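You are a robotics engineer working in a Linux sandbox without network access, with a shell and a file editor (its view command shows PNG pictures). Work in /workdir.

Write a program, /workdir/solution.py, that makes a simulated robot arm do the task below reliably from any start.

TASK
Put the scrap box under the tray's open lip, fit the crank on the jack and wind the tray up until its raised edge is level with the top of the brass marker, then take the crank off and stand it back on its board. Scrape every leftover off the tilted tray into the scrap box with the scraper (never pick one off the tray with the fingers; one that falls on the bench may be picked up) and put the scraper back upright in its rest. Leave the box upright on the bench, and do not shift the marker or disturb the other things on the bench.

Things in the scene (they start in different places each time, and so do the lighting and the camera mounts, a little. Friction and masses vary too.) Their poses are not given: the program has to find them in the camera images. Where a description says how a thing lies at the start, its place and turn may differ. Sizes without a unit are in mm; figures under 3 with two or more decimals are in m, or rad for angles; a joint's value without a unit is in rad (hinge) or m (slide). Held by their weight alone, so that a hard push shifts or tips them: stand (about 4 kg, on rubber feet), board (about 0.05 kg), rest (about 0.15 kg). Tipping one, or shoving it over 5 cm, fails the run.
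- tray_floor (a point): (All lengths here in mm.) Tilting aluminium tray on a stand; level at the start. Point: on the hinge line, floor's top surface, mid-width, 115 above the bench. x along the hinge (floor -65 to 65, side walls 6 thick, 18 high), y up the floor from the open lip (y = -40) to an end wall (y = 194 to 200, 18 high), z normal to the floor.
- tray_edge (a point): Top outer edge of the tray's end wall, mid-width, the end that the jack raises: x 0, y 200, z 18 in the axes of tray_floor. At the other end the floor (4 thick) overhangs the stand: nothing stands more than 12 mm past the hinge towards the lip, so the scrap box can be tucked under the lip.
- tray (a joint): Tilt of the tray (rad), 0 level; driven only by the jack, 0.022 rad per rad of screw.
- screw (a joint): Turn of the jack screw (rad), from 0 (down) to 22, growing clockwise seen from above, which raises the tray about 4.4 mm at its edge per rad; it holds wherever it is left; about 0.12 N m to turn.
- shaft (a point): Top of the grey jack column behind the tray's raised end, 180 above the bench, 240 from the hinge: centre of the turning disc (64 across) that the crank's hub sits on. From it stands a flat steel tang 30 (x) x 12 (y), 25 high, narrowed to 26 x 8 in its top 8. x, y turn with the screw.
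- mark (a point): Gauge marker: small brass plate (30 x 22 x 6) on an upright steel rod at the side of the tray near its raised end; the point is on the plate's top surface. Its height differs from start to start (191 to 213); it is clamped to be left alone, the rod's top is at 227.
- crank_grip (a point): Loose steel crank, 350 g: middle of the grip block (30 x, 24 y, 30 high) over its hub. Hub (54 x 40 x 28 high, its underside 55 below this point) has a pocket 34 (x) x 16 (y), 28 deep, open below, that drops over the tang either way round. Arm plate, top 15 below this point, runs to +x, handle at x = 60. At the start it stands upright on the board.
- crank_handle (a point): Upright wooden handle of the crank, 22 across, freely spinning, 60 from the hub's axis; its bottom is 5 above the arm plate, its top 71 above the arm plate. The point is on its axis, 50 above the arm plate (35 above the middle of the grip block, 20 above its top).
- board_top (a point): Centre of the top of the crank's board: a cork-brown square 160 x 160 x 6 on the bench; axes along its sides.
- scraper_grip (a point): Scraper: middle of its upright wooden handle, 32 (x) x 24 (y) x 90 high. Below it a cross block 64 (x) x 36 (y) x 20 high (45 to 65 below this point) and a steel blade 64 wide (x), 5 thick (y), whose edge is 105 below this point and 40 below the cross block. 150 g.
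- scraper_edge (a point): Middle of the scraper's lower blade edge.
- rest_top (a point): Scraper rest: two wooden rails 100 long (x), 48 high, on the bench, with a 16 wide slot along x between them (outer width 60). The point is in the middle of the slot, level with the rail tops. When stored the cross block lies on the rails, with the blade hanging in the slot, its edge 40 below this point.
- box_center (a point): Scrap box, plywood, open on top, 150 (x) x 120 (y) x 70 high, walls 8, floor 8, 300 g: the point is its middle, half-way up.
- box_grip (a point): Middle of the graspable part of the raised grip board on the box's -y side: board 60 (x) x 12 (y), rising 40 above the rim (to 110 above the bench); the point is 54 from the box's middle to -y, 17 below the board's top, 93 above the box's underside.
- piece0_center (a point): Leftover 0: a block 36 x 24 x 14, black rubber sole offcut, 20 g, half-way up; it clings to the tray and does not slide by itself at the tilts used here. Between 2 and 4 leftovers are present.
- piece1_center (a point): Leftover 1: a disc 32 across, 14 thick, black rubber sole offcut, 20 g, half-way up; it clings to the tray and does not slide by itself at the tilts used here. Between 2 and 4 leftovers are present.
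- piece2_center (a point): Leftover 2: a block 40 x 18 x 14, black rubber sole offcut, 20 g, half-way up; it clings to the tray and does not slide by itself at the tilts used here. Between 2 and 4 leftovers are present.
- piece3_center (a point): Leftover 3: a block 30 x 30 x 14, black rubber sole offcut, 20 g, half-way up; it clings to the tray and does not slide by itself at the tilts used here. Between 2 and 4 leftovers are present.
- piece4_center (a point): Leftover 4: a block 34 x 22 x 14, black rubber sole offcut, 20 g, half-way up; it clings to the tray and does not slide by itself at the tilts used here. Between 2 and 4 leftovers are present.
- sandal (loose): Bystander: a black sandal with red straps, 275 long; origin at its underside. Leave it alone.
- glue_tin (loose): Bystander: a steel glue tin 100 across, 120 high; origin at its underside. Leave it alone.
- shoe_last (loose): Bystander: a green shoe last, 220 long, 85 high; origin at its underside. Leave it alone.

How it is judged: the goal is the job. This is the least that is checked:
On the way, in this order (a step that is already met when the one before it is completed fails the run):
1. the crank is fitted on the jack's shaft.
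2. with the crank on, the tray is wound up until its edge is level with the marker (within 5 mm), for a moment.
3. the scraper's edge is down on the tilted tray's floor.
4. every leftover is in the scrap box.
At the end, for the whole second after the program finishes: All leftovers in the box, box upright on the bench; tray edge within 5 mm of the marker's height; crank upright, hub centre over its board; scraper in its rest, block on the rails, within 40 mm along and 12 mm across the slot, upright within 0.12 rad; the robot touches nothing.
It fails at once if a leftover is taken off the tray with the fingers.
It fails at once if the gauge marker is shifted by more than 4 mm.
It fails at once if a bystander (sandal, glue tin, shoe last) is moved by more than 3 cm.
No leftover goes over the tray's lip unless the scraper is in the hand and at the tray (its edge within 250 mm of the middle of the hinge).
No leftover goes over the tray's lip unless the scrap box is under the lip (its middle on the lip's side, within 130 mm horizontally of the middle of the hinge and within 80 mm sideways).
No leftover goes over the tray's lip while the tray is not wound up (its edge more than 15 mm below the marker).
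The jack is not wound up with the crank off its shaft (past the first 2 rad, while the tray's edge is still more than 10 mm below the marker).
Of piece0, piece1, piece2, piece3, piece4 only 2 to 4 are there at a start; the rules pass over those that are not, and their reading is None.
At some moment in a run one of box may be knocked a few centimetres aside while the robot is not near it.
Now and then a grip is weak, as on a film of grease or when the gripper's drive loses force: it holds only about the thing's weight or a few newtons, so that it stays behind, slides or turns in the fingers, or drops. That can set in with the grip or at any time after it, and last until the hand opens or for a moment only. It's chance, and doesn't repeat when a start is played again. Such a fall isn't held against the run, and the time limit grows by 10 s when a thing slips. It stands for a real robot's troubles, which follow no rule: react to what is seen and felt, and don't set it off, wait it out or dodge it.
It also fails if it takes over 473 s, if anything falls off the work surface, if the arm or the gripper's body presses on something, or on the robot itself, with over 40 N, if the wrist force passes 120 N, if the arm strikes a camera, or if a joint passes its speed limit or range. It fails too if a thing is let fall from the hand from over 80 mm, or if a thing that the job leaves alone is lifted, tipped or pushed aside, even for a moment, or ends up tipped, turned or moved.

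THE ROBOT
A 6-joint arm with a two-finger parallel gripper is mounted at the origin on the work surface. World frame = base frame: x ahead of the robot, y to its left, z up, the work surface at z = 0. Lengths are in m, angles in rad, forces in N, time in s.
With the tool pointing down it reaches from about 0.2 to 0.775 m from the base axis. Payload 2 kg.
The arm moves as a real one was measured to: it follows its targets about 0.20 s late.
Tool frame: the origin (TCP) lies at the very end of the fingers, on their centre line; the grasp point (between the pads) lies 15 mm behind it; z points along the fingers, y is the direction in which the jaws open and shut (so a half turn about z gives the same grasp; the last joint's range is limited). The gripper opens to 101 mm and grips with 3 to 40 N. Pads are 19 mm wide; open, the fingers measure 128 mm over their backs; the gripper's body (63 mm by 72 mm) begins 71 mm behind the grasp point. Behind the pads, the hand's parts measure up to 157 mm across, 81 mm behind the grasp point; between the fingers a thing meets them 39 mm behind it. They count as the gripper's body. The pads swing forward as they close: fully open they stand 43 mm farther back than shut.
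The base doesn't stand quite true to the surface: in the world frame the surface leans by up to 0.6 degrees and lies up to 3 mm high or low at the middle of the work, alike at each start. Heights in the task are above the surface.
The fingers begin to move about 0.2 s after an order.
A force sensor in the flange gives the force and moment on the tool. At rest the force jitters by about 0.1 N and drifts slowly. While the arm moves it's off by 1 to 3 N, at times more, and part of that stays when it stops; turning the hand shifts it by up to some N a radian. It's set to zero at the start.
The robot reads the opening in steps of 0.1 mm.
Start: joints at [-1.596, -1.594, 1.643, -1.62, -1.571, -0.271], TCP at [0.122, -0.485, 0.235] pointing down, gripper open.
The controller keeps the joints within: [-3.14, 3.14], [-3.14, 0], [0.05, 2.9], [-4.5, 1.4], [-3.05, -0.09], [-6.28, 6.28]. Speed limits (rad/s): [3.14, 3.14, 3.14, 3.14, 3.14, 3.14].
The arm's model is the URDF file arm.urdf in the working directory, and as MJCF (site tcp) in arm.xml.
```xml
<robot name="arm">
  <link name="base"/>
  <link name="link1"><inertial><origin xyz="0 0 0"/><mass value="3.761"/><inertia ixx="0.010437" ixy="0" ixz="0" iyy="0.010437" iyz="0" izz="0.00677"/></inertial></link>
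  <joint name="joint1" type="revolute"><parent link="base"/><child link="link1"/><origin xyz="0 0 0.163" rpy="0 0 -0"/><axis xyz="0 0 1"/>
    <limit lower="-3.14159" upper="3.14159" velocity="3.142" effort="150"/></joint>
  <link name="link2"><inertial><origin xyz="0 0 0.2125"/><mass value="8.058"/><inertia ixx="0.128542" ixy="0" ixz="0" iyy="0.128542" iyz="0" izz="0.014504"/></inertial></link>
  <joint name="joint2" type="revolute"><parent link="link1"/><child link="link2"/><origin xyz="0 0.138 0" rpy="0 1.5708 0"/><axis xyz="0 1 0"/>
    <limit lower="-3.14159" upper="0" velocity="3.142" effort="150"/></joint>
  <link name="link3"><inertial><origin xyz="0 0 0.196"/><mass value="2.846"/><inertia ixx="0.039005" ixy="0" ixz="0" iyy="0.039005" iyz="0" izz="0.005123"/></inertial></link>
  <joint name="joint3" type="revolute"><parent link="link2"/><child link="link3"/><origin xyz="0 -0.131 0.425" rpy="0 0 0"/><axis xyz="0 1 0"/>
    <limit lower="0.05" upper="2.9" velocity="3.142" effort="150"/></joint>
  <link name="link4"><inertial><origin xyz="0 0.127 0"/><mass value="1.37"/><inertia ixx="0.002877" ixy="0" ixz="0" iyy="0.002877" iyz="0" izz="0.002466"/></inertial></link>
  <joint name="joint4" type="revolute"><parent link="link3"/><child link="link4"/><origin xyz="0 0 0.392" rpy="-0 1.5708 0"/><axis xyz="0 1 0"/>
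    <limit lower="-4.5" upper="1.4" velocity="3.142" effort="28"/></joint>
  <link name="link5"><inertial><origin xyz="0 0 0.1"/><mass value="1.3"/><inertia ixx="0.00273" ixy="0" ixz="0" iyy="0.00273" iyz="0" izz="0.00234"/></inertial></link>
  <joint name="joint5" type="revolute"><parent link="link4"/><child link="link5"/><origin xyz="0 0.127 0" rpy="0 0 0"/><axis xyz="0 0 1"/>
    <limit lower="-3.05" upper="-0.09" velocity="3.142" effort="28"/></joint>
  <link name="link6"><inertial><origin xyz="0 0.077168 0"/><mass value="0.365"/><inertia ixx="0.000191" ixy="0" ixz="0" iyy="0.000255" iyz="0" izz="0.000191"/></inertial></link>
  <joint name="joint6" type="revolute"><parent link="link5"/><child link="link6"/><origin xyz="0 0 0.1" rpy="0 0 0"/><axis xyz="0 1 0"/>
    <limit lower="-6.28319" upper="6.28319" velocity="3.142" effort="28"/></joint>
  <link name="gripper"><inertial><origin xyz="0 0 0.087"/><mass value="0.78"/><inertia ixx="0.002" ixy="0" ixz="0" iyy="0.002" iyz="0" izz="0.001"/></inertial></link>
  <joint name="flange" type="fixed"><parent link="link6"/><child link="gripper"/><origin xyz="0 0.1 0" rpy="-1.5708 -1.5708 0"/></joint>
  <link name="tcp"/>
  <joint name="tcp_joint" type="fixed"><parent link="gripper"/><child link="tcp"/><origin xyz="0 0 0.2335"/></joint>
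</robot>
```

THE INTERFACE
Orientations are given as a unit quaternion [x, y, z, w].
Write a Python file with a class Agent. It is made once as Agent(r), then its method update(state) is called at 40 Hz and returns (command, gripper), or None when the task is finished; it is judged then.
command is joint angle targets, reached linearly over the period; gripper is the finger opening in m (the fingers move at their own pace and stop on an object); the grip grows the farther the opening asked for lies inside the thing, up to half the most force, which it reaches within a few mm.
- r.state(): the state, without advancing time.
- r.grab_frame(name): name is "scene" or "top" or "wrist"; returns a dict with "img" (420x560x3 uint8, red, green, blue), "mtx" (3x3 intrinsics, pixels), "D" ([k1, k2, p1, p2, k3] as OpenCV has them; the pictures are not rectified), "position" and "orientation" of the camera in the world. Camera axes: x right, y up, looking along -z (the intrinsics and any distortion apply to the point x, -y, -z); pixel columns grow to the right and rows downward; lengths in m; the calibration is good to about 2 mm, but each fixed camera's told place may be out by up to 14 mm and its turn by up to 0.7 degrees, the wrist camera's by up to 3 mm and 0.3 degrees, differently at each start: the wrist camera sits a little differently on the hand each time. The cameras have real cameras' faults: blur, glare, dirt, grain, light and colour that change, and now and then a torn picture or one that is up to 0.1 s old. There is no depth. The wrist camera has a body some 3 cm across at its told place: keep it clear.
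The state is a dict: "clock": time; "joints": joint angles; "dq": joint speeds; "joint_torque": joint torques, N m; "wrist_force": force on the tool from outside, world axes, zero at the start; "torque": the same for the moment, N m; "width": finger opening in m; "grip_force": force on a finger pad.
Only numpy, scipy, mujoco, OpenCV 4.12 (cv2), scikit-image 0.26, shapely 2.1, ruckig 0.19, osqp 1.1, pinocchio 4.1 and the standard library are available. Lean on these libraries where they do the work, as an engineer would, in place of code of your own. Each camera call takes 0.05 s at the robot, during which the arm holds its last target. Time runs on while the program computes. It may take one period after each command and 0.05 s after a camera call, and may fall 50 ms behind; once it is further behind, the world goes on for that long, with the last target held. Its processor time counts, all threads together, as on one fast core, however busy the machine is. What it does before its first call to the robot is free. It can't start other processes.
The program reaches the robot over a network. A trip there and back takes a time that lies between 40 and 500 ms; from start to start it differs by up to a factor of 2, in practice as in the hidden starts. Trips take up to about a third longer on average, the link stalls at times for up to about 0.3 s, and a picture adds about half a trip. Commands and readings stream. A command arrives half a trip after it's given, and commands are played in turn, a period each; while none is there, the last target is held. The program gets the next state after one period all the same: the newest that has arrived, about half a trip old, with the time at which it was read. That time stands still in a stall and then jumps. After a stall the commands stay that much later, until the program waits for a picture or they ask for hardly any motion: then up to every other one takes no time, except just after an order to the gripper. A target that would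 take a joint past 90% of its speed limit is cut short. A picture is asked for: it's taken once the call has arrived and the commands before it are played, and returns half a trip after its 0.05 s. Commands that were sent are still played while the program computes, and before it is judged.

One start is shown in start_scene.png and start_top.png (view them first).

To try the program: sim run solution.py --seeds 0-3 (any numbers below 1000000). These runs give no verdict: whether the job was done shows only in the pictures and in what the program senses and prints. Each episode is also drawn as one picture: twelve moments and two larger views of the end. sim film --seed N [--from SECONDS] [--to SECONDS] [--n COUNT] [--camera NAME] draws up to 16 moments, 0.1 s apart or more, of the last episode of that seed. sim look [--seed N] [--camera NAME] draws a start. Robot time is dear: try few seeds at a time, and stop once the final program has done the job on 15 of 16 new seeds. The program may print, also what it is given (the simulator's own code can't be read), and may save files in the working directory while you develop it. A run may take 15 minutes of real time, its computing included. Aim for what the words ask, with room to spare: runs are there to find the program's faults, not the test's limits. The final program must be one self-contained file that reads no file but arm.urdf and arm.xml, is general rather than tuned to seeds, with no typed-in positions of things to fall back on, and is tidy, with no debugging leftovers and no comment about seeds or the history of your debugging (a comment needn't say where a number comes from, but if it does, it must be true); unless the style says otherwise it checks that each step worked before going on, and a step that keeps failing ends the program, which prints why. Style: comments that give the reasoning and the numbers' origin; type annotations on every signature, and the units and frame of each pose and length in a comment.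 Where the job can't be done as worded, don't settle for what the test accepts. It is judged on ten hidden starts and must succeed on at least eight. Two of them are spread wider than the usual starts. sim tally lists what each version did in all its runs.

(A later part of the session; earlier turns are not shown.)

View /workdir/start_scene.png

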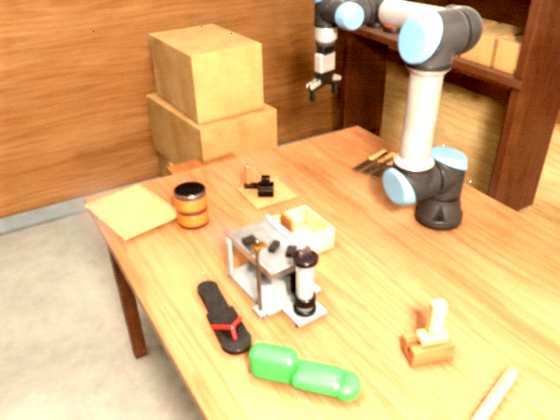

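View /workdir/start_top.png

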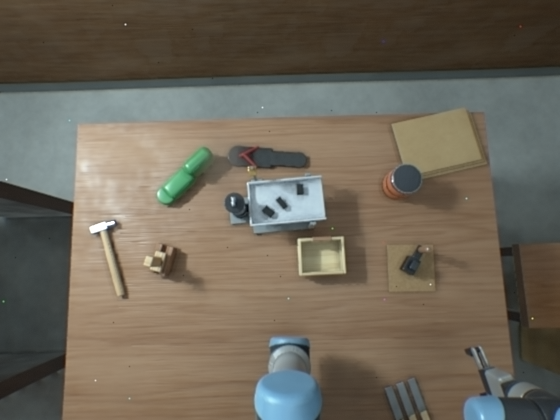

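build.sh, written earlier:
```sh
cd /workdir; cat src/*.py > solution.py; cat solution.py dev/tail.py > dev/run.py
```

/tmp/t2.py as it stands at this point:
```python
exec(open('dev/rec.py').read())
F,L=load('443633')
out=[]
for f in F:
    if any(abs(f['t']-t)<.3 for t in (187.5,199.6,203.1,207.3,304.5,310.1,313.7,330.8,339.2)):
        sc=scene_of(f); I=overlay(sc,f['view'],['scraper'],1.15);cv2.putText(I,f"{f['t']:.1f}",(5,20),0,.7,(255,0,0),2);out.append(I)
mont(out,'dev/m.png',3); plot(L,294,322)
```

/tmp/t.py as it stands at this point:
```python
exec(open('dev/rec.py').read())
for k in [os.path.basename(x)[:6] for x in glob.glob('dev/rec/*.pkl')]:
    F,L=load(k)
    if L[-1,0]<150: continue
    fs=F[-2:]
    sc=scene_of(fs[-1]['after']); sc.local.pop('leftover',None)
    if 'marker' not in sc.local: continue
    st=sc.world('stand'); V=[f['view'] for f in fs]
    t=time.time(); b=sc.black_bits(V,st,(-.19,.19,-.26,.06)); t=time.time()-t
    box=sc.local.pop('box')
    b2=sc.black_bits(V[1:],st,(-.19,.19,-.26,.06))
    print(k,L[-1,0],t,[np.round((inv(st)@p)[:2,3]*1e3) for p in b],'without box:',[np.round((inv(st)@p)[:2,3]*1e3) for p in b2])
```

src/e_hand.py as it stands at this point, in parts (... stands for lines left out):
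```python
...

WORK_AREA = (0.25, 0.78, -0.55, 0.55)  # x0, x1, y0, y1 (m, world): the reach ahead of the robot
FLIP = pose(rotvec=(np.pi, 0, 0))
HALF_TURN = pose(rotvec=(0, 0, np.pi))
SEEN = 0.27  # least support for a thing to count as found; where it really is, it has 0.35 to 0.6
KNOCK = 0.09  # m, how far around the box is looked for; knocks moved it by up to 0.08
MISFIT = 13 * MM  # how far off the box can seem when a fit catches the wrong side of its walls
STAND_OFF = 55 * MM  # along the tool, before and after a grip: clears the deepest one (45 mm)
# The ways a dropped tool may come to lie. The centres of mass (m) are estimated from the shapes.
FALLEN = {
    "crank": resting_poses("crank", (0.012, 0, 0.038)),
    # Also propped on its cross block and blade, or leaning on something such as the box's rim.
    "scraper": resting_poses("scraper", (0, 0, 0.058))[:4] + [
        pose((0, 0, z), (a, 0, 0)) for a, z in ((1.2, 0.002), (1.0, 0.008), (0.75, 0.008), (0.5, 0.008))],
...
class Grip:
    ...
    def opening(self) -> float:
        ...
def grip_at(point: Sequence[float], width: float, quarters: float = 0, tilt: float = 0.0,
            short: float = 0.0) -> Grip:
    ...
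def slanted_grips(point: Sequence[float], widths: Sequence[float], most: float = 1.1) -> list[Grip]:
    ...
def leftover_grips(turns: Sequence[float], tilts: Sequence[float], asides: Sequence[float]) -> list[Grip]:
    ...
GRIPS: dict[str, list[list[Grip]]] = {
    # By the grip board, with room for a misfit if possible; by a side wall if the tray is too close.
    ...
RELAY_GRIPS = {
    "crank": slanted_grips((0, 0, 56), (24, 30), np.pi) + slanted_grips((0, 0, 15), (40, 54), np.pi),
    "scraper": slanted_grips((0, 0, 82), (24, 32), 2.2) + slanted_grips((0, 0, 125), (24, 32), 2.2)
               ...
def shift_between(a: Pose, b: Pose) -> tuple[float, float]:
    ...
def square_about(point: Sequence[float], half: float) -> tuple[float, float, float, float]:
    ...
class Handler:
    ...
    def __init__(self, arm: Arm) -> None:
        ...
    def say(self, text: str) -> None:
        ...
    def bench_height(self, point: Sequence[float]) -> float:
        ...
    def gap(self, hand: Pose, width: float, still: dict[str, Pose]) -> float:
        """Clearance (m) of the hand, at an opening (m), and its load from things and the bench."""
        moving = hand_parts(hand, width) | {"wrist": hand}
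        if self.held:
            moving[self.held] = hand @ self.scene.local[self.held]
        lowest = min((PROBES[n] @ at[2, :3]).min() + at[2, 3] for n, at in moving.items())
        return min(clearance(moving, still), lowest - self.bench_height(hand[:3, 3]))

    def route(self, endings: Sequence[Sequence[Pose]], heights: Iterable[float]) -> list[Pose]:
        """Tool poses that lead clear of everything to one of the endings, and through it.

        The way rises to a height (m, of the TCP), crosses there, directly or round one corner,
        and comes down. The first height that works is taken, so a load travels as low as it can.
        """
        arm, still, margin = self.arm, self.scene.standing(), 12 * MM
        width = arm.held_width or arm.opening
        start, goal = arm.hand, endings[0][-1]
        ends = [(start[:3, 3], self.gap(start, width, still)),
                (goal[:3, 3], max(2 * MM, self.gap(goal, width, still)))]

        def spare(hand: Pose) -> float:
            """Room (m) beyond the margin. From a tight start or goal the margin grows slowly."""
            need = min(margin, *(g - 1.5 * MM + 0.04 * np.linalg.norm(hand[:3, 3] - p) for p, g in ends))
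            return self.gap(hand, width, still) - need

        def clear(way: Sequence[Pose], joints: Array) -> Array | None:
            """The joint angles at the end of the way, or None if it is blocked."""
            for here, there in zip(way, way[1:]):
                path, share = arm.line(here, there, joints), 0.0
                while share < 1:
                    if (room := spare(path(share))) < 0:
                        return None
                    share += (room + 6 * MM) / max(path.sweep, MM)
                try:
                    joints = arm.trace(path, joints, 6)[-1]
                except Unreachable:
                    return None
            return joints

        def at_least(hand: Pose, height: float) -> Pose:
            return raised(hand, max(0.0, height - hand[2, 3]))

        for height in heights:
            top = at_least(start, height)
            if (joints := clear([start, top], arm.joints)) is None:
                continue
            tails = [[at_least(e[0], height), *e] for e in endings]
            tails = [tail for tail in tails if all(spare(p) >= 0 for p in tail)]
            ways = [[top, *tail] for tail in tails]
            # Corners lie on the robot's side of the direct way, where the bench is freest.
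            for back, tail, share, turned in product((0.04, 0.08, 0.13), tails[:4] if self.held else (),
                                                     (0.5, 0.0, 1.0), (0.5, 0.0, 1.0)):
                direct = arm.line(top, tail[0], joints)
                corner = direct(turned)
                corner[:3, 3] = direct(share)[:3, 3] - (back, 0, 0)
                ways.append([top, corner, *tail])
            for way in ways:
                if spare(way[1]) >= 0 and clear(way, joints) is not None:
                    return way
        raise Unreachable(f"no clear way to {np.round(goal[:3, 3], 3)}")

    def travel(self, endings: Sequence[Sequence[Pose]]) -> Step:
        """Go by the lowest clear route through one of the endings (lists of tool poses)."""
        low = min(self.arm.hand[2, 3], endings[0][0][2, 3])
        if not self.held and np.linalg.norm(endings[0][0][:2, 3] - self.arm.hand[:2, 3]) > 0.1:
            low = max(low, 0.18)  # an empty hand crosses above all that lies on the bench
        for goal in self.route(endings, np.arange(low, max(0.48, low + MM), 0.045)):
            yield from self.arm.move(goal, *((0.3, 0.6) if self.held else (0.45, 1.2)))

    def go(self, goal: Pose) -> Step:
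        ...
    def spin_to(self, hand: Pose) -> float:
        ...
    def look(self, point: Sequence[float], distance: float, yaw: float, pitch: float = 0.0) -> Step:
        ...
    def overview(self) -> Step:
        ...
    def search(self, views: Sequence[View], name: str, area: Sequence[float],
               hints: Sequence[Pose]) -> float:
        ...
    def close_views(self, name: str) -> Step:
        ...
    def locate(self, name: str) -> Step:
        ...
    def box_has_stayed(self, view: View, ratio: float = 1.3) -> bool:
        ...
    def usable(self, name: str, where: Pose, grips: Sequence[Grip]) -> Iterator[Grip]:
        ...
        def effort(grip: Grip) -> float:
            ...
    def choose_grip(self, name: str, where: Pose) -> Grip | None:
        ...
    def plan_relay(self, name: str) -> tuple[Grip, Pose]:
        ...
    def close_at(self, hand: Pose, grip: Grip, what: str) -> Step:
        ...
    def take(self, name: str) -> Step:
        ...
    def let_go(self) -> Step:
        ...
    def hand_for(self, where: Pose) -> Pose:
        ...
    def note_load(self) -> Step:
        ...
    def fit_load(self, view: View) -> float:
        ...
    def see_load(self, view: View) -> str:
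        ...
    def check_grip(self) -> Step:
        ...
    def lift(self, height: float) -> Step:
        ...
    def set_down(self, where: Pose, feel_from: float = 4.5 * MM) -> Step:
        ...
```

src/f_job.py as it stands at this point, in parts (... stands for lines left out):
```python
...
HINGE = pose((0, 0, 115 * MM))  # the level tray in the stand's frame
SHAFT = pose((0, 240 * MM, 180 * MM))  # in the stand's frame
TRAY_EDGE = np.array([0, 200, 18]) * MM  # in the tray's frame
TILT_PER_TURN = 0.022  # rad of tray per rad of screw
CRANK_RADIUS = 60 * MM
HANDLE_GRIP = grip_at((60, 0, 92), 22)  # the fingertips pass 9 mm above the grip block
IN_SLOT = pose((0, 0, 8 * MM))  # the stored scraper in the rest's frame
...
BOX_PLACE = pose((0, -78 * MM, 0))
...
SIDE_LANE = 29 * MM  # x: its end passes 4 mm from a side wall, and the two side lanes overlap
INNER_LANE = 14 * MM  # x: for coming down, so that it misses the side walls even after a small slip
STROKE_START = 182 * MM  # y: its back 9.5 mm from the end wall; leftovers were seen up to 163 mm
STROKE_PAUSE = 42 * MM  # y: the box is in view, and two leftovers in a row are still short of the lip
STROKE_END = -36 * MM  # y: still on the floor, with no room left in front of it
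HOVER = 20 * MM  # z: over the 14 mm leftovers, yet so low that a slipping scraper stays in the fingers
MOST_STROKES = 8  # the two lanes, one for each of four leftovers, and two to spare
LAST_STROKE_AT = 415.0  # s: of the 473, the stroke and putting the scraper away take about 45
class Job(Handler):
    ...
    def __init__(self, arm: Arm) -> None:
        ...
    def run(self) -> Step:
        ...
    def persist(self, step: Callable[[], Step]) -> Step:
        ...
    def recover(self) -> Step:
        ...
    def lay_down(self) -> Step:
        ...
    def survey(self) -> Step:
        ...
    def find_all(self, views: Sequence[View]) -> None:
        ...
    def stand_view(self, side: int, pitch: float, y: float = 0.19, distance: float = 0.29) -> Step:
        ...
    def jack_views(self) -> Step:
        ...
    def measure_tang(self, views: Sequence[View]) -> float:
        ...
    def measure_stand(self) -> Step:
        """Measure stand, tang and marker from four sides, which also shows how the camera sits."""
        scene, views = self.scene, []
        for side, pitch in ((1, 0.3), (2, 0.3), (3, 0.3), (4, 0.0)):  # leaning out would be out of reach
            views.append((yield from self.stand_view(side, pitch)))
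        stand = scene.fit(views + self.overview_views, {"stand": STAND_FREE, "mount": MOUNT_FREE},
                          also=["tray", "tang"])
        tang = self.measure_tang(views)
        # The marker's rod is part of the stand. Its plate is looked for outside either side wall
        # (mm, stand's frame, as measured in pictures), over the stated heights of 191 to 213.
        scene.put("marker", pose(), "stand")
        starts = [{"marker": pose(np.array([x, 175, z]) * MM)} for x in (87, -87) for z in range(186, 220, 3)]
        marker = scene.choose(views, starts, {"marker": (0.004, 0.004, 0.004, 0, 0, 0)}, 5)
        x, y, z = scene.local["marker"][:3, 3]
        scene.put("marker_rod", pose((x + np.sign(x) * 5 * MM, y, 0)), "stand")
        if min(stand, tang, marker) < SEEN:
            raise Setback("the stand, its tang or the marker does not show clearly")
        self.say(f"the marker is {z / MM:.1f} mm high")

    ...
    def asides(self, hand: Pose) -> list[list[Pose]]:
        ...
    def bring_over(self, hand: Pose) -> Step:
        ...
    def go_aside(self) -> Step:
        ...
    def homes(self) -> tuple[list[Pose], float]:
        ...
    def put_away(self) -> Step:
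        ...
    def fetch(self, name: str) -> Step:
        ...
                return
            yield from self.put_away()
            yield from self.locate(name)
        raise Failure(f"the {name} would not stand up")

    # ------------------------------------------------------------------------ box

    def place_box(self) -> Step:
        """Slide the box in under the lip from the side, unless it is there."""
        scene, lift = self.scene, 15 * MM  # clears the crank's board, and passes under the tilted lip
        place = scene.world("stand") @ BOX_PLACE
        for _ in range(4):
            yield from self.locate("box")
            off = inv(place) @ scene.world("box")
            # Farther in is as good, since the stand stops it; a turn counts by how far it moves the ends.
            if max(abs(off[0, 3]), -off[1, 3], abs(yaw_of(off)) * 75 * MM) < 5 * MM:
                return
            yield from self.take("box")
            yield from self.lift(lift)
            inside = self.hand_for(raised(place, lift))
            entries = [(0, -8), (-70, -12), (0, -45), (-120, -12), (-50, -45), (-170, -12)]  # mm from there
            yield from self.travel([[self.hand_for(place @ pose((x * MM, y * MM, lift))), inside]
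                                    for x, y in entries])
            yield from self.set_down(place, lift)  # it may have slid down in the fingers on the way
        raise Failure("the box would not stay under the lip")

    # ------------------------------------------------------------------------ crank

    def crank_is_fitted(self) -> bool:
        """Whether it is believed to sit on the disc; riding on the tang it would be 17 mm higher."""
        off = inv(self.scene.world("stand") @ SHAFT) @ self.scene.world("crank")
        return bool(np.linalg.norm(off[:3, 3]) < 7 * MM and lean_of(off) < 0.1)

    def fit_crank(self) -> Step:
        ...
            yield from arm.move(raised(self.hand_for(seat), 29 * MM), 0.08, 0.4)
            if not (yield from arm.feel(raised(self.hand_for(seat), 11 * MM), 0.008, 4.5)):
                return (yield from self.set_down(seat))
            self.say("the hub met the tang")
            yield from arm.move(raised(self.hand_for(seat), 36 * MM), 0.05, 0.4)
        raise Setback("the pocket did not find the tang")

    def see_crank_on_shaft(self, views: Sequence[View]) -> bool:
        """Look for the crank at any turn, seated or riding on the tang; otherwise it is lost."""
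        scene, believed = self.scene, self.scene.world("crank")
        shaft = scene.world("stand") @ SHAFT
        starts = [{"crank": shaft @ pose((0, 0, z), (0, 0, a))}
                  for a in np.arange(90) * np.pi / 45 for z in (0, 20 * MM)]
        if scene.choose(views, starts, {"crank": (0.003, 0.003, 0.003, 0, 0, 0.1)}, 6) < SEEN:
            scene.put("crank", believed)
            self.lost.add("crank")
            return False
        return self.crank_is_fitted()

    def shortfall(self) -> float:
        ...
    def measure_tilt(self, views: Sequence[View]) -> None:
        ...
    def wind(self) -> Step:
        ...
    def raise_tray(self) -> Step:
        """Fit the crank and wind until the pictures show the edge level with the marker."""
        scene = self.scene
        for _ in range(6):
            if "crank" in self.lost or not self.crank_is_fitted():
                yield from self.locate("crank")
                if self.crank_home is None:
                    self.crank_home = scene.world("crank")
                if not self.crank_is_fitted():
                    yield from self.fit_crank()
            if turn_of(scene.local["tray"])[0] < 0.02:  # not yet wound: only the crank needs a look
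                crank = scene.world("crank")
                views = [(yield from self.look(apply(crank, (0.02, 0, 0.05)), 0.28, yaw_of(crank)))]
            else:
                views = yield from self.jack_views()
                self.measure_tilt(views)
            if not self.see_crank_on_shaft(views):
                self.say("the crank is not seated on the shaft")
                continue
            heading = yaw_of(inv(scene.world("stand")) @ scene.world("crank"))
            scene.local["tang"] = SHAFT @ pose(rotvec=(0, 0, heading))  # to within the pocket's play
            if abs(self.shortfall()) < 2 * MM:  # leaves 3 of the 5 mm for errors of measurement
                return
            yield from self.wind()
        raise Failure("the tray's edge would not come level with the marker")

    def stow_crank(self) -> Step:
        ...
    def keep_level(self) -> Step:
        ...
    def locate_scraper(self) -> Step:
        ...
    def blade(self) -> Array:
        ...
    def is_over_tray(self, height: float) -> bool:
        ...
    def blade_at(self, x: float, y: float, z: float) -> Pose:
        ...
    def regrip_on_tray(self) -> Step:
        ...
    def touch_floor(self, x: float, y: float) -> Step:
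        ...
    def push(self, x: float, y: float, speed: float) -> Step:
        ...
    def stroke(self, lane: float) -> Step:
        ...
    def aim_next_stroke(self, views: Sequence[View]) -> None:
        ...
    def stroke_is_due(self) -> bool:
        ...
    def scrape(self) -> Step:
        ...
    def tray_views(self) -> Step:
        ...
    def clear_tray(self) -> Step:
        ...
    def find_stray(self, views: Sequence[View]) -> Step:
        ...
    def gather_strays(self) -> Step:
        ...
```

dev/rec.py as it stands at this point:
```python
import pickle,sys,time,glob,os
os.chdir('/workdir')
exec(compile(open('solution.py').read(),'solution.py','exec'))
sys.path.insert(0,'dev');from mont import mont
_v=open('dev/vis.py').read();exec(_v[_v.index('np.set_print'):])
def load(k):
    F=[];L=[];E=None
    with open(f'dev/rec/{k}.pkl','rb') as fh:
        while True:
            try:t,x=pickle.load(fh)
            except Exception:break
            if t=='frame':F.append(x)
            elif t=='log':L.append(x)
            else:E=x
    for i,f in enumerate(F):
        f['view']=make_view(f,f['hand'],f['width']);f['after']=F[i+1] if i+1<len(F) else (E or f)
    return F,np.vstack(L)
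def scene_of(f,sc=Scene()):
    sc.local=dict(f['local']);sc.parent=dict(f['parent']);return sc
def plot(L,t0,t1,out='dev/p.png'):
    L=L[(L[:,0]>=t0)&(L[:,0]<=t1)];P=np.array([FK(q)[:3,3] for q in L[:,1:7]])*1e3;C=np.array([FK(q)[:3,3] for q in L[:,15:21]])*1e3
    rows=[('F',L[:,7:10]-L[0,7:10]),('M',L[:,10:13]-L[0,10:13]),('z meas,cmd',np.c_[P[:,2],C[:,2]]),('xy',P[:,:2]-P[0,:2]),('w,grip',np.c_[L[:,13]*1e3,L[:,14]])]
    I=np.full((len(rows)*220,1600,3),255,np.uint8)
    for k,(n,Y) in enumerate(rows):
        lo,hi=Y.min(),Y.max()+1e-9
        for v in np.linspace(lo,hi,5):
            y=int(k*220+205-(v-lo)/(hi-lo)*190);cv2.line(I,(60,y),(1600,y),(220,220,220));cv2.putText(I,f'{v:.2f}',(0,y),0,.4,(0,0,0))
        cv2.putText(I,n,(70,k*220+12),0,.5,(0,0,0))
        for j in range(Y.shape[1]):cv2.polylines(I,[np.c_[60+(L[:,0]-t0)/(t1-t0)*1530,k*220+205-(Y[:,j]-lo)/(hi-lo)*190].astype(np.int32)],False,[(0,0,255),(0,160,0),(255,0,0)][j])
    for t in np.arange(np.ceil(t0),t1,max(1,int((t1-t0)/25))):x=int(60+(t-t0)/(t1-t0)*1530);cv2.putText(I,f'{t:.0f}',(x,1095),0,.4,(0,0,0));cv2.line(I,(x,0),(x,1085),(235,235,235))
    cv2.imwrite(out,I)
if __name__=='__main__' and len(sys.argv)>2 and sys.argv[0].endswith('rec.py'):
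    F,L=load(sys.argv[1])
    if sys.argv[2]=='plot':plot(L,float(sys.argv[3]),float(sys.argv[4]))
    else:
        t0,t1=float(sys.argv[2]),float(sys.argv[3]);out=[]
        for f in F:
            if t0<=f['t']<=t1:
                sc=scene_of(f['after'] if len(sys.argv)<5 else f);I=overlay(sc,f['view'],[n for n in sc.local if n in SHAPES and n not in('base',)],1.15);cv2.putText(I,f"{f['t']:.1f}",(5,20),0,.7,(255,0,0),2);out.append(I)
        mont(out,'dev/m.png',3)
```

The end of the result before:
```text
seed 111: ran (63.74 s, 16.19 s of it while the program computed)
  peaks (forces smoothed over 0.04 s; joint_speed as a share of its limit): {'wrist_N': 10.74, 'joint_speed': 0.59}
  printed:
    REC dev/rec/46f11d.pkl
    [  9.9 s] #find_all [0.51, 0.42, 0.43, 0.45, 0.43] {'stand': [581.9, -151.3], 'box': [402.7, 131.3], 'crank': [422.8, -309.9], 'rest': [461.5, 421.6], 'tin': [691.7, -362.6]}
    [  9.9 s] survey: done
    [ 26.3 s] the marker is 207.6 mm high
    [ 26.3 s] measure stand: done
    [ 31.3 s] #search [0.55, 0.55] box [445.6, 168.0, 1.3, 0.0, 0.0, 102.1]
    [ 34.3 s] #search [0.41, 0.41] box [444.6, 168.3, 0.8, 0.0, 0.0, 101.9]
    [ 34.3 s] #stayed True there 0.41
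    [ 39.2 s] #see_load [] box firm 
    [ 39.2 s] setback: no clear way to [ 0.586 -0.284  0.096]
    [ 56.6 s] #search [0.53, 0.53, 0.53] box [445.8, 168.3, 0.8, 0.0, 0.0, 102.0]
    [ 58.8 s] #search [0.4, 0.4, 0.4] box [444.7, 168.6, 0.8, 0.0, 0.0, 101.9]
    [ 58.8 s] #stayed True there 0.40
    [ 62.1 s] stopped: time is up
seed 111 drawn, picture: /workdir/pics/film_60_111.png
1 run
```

```bash
cd /workdir && cat > /tmp/t9.py <<'E'
exec(open('dev/rec.py').read())
F,L=load('46f11d'); f=[f for f in F if f['t']<40][-1]
h=Job.__new__(Job); h.gripped={'box'}; h.lost=set(); h.scene=scene_of(f); h.held='box'
arm=Arm.__new__(Arm); arm.model=mujoco.MjModel.from_xml_path('arm.xml'); arm.data=mujoco.MjData(arm.model); r=L[np.abs(L[:,0]-f['t']).argmin()]; arm.joints=r[15:21]; arm.hand=arm.forward(arm.joints); arm.held_width=.012; arm.opening=0; h.arm=arm
still=h.scene.standing(); place=h.scene.world('stand')@BOX_PLACE
def who(hand):
    g={n:round(h.gap(hand,.012,{n:a})*1e3) for n,a in still.items()}; m=min(g,key=g.get); return m,g[m]
print([ (z,who(raised(arm.hand,z))) for z in (0,.02,.05,.1,.15,.2)])
for x,y in [(0, -8), (-70, -12), (0, -45), (-120, -12), (-50, -45), (-170, -12)]:
    e=h.hand_for(place@pose((x*MM,y*MM,.015))); print(x,y,[who(raised(e,z)) for z in (0,.045,.09,.135,.18)], arm.reaches(e))
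inside=h.hand_for(raised(place,.015))
E
python /tmp/t9.py
```

```text
[(0, ('base', 4)), (0.02, ('base', 24)), (0.05, ('last', 30)), (0.1, ('stand', 21)), (0.15, ('stand', 21)), (0.2, ('last', 30))]
0 -8 [('last', 14), ('tray', -4), ('tray', -3), ('tray', 17), ('last', 30)] True
-70 -12 [('crank', -9), ('crank', -4), ('tray', -3), ('tray', 17), ('last', 30)] True
0 -45 [('tin', -8), ('tin', -8), ('tin', -5), ('tray', 29), ('last', 30)] True
-120 -12 [('crank', -6), ('crank', -10), ('tray', -3), ('tray', 17), ('last', 30)] True
-50 -45 [('crank', -6), ('crank', -4), ('crank', -3), ('tray', 29), ('last', 30)] True
-170 -12 [('crank', -6), ('crank', -11), ('crank', -3), ('crank', 29), ('last', 30)] True
```

```bash
cd /workdir && cat >> /tmp/t9.py <<'E'
t=time.time()
for a in (0,-.15,.15):
  print('yaw',a)
  for y in (-20,-26,-30,-34,-38,-45):
    print(y,[round(min(h.gap(raised(h.hand_for(place@pose((x*MM,y*MM,.015),(0,0,a))),z),.012,still) for z in (0,.03,.06,.09,.12))*1e3) for x in (-50,-40,-30,-20,-10,0,10)])
print((time.time()-t)/630)
print(apply(inv(place),still['tin'][:3,3]),apply(inv(place),still['crank'][:3,3]))
E
python /tmp/t9.py | tail -24
```

```text
-170 -12 [('crank', -6), ('crank', -11), ('crank', -3), ('crank', 29), ('last', 30)] True
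yaw 0
-20 [-5, -8, -4, -2, -2, -2, -2]
-26 [-7, -6, -4, 0, 4, 4, 4]
-30 [-7, -9, -4, 0, 8, 4, 0]
-34 [-4, -9, -4, 0, 7, 1, -4]
-38 [-5, -8, -4, 0, 4, -2, -7]
-45 [-6, -9, -4, 0, -1, -8, -14]
yaw -0.15
-20 [-4, -6, -5, -4, -3, -4, -3]
-26 [-5, -6, -5, -4, -4, -3, -4]
-30 [-4, -6, -4, -2, -1, -2, -5]
-34 [-4, -8, -4, -1, 2, -1, -8]
-38 [-7, -7, -4, -1, 5, -3, -11]
-45 [-4, -9, -4, 0, 2, -7, -15]
yaw 0.15
-20 [-9, -9, -4, -4, -4, -3, -4]
-26 [-4, -9, -4, -3, -4, -4, -3]
-30 [-7, -5, -4, -1, -2, 0, -2]
-34 [-7, -9, -4, 0, 2, 2, 2]
-38 [-4, -9, -4, 0, 6, 4, 1]
-45 [-6, -5, -4, -1, 3, -2, -5]
0.0017411281192113482
[ 0.1  -0.14 -0.01] [-0.16 -0.07  0.01]
```

```bash
cd /workdir && cat > /tmp/t10.py <<'E'
exec(open('dev/rec.py').read())
import pickle
seen={}
for p in glob.glob('dev/rec/*.pkl'):
    loc=None
    with open(p,'rb') as fh:
        while True:
            try:t,x=pickle.load(fh)
            except Exception:break
            if t in('frame','end') and all(n in x['local'] for n in('stand','rest','crank','tin','last','box','tang')): loc=x['local'];break
    if loc: seen[tuple(np.round(loc['stand'][:2,3]*100))+tuple(np.round(loc['crank'][:2,3]*50))]=loc
rows=[]
for loc in seen.values():
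    rows.append([v for n in('stand','box','crank','rest','tin','last') for v in (loc[n][0,3]*1e3,loc[n][1,3]*1e3,np.degrees(yaw_of(loc[n])))])
np.set_printoptions(linewidth=200); R=np.round(rows).astype(int); print(R[np.argsort(R[:,1])])
E
python /tmp/t10.py
```

```text
[[ 582 -151    3  403  131  108  423 -310   36  462  422  -14  692 -363  180  673  344  -21]
 [ 600 -136   -3  407   22  -72  472  304  -37  381 -309 -166  688 -401  -12  728  363  -52]
 [ 611 -133    2  396 -142   91  454  391   86  453 -348   14  667 -402  -84  728  349  -48]
 [ 601 -130   -7  416   22   87  405  358  162  445 -332   -2  698 -386  -96  668  342  -42]
 [ 599 -125   -2  382 -121   92  404 -374 -101  504  333  163  725 -338  114  738  312  -54]
 [ 621 -111    1  445   93   88  432  351  -57  411 -336   16  672 -368  -54  706  332  -35]
 [ 606 -109    7  396   76   82  393 -351 -157  446  392   -2  696 -388   48  725  384  -38]
 [ 586 -101   -7  401  -18   88  455  391 -105  455 -399 -163  687 -372  -30  707  339  -46]
 [ 574  -96   -6  392   40   94  426  406  -82  483 -370 -170  701 -392  126  684  350  -33]
 [ 597  -89   -7  394  108   88  486 -407   64  502  391  178  676 -369 -138  671  398  -54]
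 [ 628  -85    8  427   48  100  390 -402  -32  431  420   -5  697 -403 -120  668  384  -47]
 [ 602  -83    2  405  -26   92  487  343   58  461 -336  177  689 -368   66  705  336  -37]
 [ 605  -78   -6  420  -41   87  434 -345   71  466  334  164  664 -371   84  720  390  -39]
 [ 576  -74    3  383 -145   99  473 -376 -150  489  416   -1  697 -387  -24  682  385  -30]
 [ 604  -69    5  395  -20   91  389  325   25  387 -318  -11  710 -356 -168  675  396  117]
 [ 606  -63   -3  423   76   96  473  393  -11  494 -397  179  693 -392  156  696  354  -49]
 [ 601  -62   -2  403    5   88  446  374  100  453 -346   -5  685 -402   30  694  346  -25]
 [ 611  -61   -2  418 -109   98  478 -383  -87  463  389 -168  649 -356  -12  712  390  -45]
 [ 621  -45    4  401   92   99  401 -352  126  408  318   16  667 -357  138  700  348  -35]
 [ 591  -29   -8  419  -66  101  395 -326    3  480  410    4  706 -376 -108  702  329  -27]
 [ 572  -11   -4  391   27   89  409 -384  110  483  364   -9  690 -407   60  723  358  -14]
 [ 584   -6   -8  393 -118   73  463  323    7  499 -315   11  681 -333 -126  690  392  -23]
 [ 572   -4    0  393   72   87  388  351    0  409 -398  170  697 -386   84  677  352  -33]]
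```

```bash
cd /workdir && python - <<'E'
p='src/c_vision.py'; s=open(p).read(); open(p,'w').write(s.rstrip('\n')+'\n\n\n')
p='src/e_hand.py'; s=open(p).read()
s=s.replace('''    def route(self, endings: Sequence[Sequence[Pose]], heights: Iterable[float]) -> list[Pose]:
        """Tool poses that lead clear of everything to one of the endings, and through it.
''','''    def route(self, endings: Sequence[Sequence[Pose]], heights: Iterable[float], margin: float) -> list[Pose]:
        """Tool poses that lead to one of the endings and through it, a margin (m) clear of everything.
''').replace("arm, still, margin = self.arm, self.scene.standing(), 12 * MM","arm, still = self.arm, self.scene.standing()")
s=s.replace('''    def travel(self, endings: Sequence[Sequence[Pose]]) -> Step:
        """Go by the lowest clear route through one of the endings (lists of tool poses)."""''','''    def travel(self, endings: Sequence[Sequence[Pose]], margin: float = MARGIN) -> Step:
        """Go by the lowest clear route through one of the endings (lists of tool poses).

        With less than the usual margin (m), the last moves are slow, so that a graze stays gentle.
        """''').replace('''        for goal in self.route(endings, np.arange(low, max(0.48, low + MM), 0.045)):
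            yield from self.arm.move(goal, *((0.3, 0.6) if self.held else (0.45, 1.2)))
''','''        way = self.route(endings, np.arange(low, max(0.48, low + MM), 0.045), margin)
        for left, goal in zip(range(len(way), 0, -1), way):
            if margin < MARGIN and left <= len(endings[0]):
                if (yield from self.arm.feel(goal, 0.02, 6.0)):
                    raise Setback(f"the {self.held} has run into something")
            else:
                yield from self.arm.move(goal, *((0.3, 0.6) if self.held else (0.45, 1.2)))
''')
s=s.replace("STAND_OFF = 55","MARGIN = 12 * MM  # kept from things on the way; things seen only from afar were up to 6 mm off\nSTAND_OFF = 55")
open(p,'w').write(s)

p='src/f_job.py'; s=open(p).read()
a=s.index("    def place_box("); b=s.index("    # ------------------------------------------------------------------------ crank")
s=s[:a]+'''    def carry_box_in(self, place: Pose) -> Step:
        """Bring the held box to a pose under the lip: from the side, or down a gap in front of it."""
        inside, still = self.hand_for(place), self.scene.standing()

        def entry(x: float, y: float) -> Pose:
            """The tool pose with the box x, y (mm) from there."""
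            return self.hand_for(place @ pose((x * MM, y * MM, 0)))

        def room_above(hand: Pose) -> float:
            return min(self.gap(raised(hand, z), self.grip.width, still) for z in np.arange(0, 0.14, 0.02))

        sides = [entry(x, y) for x, y in ((0, -8), (-70, -12), (-120, -12), (-170, -12))]
        gaps = [entry(x, y) for x, y in product(range(-60, 41, 10), (-45, -38, -33, -29))]
        gaps = sorted(gaps, key=room_above, reverse=True)[:2]
        try:
            yield from self.travel([[start, inside] for start in sides + gaps])
        except Unreachable:
            # In the way, the crank is better put on the jack than squeezed past.
            if not self.gripped & {"crank"} and np.linalg.norm(still["crank"][:2, 3] - place[:2, 3]) < 0.25:
                raise
            yield from self.travel([[start, inside] for start in gaps + sides], 4 * MM)

    def place_box(self) -> Step:
        """Put the box under the lip, unless it is there."""
        scene, lift = self.scene, 15 * MM  # clears the crank's board, and passes under the tilted lip
        place = scene.world("stand") @ BOX_PLACE
        for _ in range(5):
            yield from self.locate("box")
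            off = inv(place) @ scene.world("box")
            # Farther in is as good, since the stand stops it; a turn counts by how far it moves the ends.
            if max(abs(off[0, 3]), -off[1, 3], abs(yaw_of(off)) * 75 * MM) < 5 * MM:
                return
            yield from self.take("box")
            yield from self.lift(lift)
            try:
                yield from self.carry_box_in(raised(place, lift))
            except Unreachable:
                if "crank" in self.gripped:
                    raise
                self.say("no way in for the box; the crank goes on the jack first")
                yield from self.set_down(self.picked_from, lift)
                yield from self.persist(self.mount_crank)
            else:
                yield from self.set_down(place, lift)  # it may have slid down in the fingers on the way
        raise Failure("the box would not stay under the lip")

'''+s[b:]
s=s.replace('''            if "crank" in self.lost or not self.crank_is_fitted():
                yield from self.locate("crank")
                if self.crank_home is None:
                    self.crank_home = scene.world("crank")
                if not self.crank_is_fitted():
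                    yield from self.fit_crank()
''','''            yield from self.mount_crank()
''').replace('''    def see_crank_on_shaft(''','''    def mount_crank(self) -> Step:
        """Find the crank and fit it, unless it is known to be on the jack."""
        if "crank" in self.lost or not self.crank_is_fitted():
            yield from self.locate("crank")
            if self.crank_home is None:
                self.crank_home = self.scene.world("crank")
            if not self.crank_is_fitted():
                yield from self.fit_crank()

    def see_crank_on_shaft(''').replace('''not self.gripped & {"crank"} and''','''"crank" not in self.gripped and''')
s=s.replace('''        tang = self.measure_tang(views)
        # The marker''','''        tang = self.measure_tang(views)
        for name in ("tin", "crank", "rest", "scraper"):  # anew, now that the camera's seat is known
            scene.fit(self.overview_views, {name: ON_BENCH}, (3, 2, 1.5))
        # The marker''')
open(p,'w').write(s)
E
sh dev/build.sh
cat > dev/fuzz.py <<'E'
import sys,time,io,contextlib
exec(open('/workdir/dev/rec.py').read().split("if __name__")[0])
F0=None
import pickle
with open('dev/rec/46f11d.pkl','rb') as fh:
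    while True:
        t,x=pickle.load(fh)
        if t=='frame':break
LENS=inv(x['hand'])@make_view(x,x['hand'],.1).camera
class R:
    def state(s): return dict(joints=np.array([-1.596,-1.594,1.643,-1.62,-1.571,-.271]),clock=0,width=.1,wrist_force=np.zeros(3),grip_force=0)
def none(*a,**k):
    return None
    yield
class A(Arm):
    def move(s,goal,speed=.4,acceleration=1.):
        p=s.line(s.hand,goal,s.joints)
        if p.sweep>1e-5:
            s.state['clock']+=len(s.shares(p,speed,acceleration))*PERIOD
            s.joints=s.trace(p,s.joints,24)[-1]; s.hand=goal
        return
        yield
    def feel(s,goal,speed,limit,rest_on=False):
        yield from s.move(goal,speed,.3); return rest_on
    def tick(s,hand=None):
        if hand is not None: s.joints,s.hand=s.solve(hand,s.joints),hand
        s.state['clock']+=PERIOD
        return
        yield
    settle=none;picture=none;fingers_at_rest=none
    def open(s,w):
        s.held_width=None;s.opening=w;s.state['width']=w
        return
        yield
    def close_on(s,w,sl):
        s.held_width=s.state['width']=w;s.opening=max(0,w-.012)
        return True
        yield
class J(Job):
    def survey(s):
        yield from s.overview(); s.scene=s.truth
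    def measure_stand(s):
        for side,pitch in ((1,.3),(2,.3),(3,.3),(4,0)): yield from s.stand_view(side,pitch)
    def search(s,v,name,*a):
        if name=='box' and s.knock is not None and (s.when==0 or 'box' in s.gripped) and (s.when<2 or s.crank_home is not None):
            b=s.scene.world('box'); oth={n:a for n,a in s.scene.standing().items() if n!='box'}
            for k in np.linspace(1,0,12):
                c=pose(s.knock*k)@b
                if clearance({'box':c},oth)>.001: s.scene.put('box',c);break
            s.knock=None
        return .5
    def see_load(s,v): return 'firm'
    def box_has_stayed(s,*a): return True
    def measure_tilt(s,v): pass
    def see_crank_on_shaft(s,v): return s.crank_is_fitted()
    def aim_next_stroke(s,v): pass
    def set_down(s,w,f=0):
        yield from s.arm.move(s.hand_for(w),.05); yield from s.let_go()
    def touch_floor(s,x,y): yield from s.arm.move(s.blade_at(x,y,0),.05)
    def recover(s): raise Failure('setback')
    def say(s,t): s.msgs.append(t)
Scene.black_bits=lambda *a:[]
def layout(rng,w):
    U=lambda lo,hi:(lo+hi)/2+rng.uniform(-1,1)*(hi-lo)/2*w
    P=lambda x,y,a,z=0:pose((x*MM,y*MM,z*MM),(0,0,np.radians(a)))
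    while True:
        sc=Scene(); sg=rng.choice((-1,1))
        sc.put('stand',P(U(570,630),U(-150,0),U(-8,8)))
        for n,p in (('tray',HINGE),('base',pose()),('tang',SHAFT@pose(rotvec=(0,0,rng.uniform(0,3)))),('marker',pose((.087,.175,rng.uniform(.191,.213)))),('marker_rod',pose((.092,.175,0)))): sc.put(n,p,'stand')
        fixed=sc.standing()
        L={'box':P(U(380,425),U(-150,120),U(80,100)),'crank':P(U(385,490),sg*U(305,410),rng.uniform(0,360),6),'rest':P(U(385,505),-sg*U(305,420),U(-16,16)),'tin':P(U(650,725),U(-405,-335),0),'last':P(U(670,740),U(310,400),U(-55,-15))}
        ok=all(clearance({n:p},fixed|{m:q for m,q in L.items() if m!=n})>.02 for n,p in L.items())
        pl=sc.world('stand')@BOX_PLACE
        if ok and clearance({'box':pl},{n:L[n] for n in('crank','rest','tin')})>.012:
            for n,p in L.items(): sc.put(n,p)
            sc.put('scraper',L['rest']@IN_SLOT); return sc
def trial(i,w):
    rng=np.random.default_rng(i); arm=A(R()); arm.lens=LENS; j=J(arm); j.msgs=[]; j.truth=layout(rng,w); L0=j.truth.standing()
    a=rng.uniform(0,6.28); j.knock=np.array([np.cos(a),np.sin(a),0])*rng.uniform(.04,.08); j.when=rng.integers(3)
    t=time.time()
    try:
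        for _ in j.run(): pass
        r='ok'
    except Failure as e: r='FAIL '+str(e)
    extra=[m for m in j.msgs if not m.endswith('done')]
    if r!='ok' or extra or time.time()-t>14: print(i,r,[m for m in j.msgs if m.endswith('done')][-1:],extra,round(time.time()-t),round(arm.state['clock']),j.when,{n:np.round(L0[n][:2,3]*1e3).astype(int).tolist() for n in('stand','box','crank','rest','tin')},flush=True)
    return j,r
if sys.argv[0].endswith('fuzz.py'):
    a,b,w=int(sys.argv[1]),int(sys.argv[2]),float(sys.argv[3]); print('ok',sum(trial(i,w)[1]=='ok' for i in range(a,b)),'of',b-a)
E
export OMP_NUM_THREADS=1 OPENBLAS_NUM_THREADS=1; time (python dev/fuzz.py 0 50 1.0 > /tmp/f0 2>&1 & python dev/fuzz.py 50 100 1.0 > /tmp/f1 2>&1 & python dev/fuzz.py 100 150 1.5 > /tmp/f2 2>&1 & python dev/fuzz.py 150 200 1.5 > /tmp/f3 2>&1 & wait); cat /tmp/f[0-3] | cut -c1-330
```

```text
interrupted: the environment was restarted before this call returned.
```

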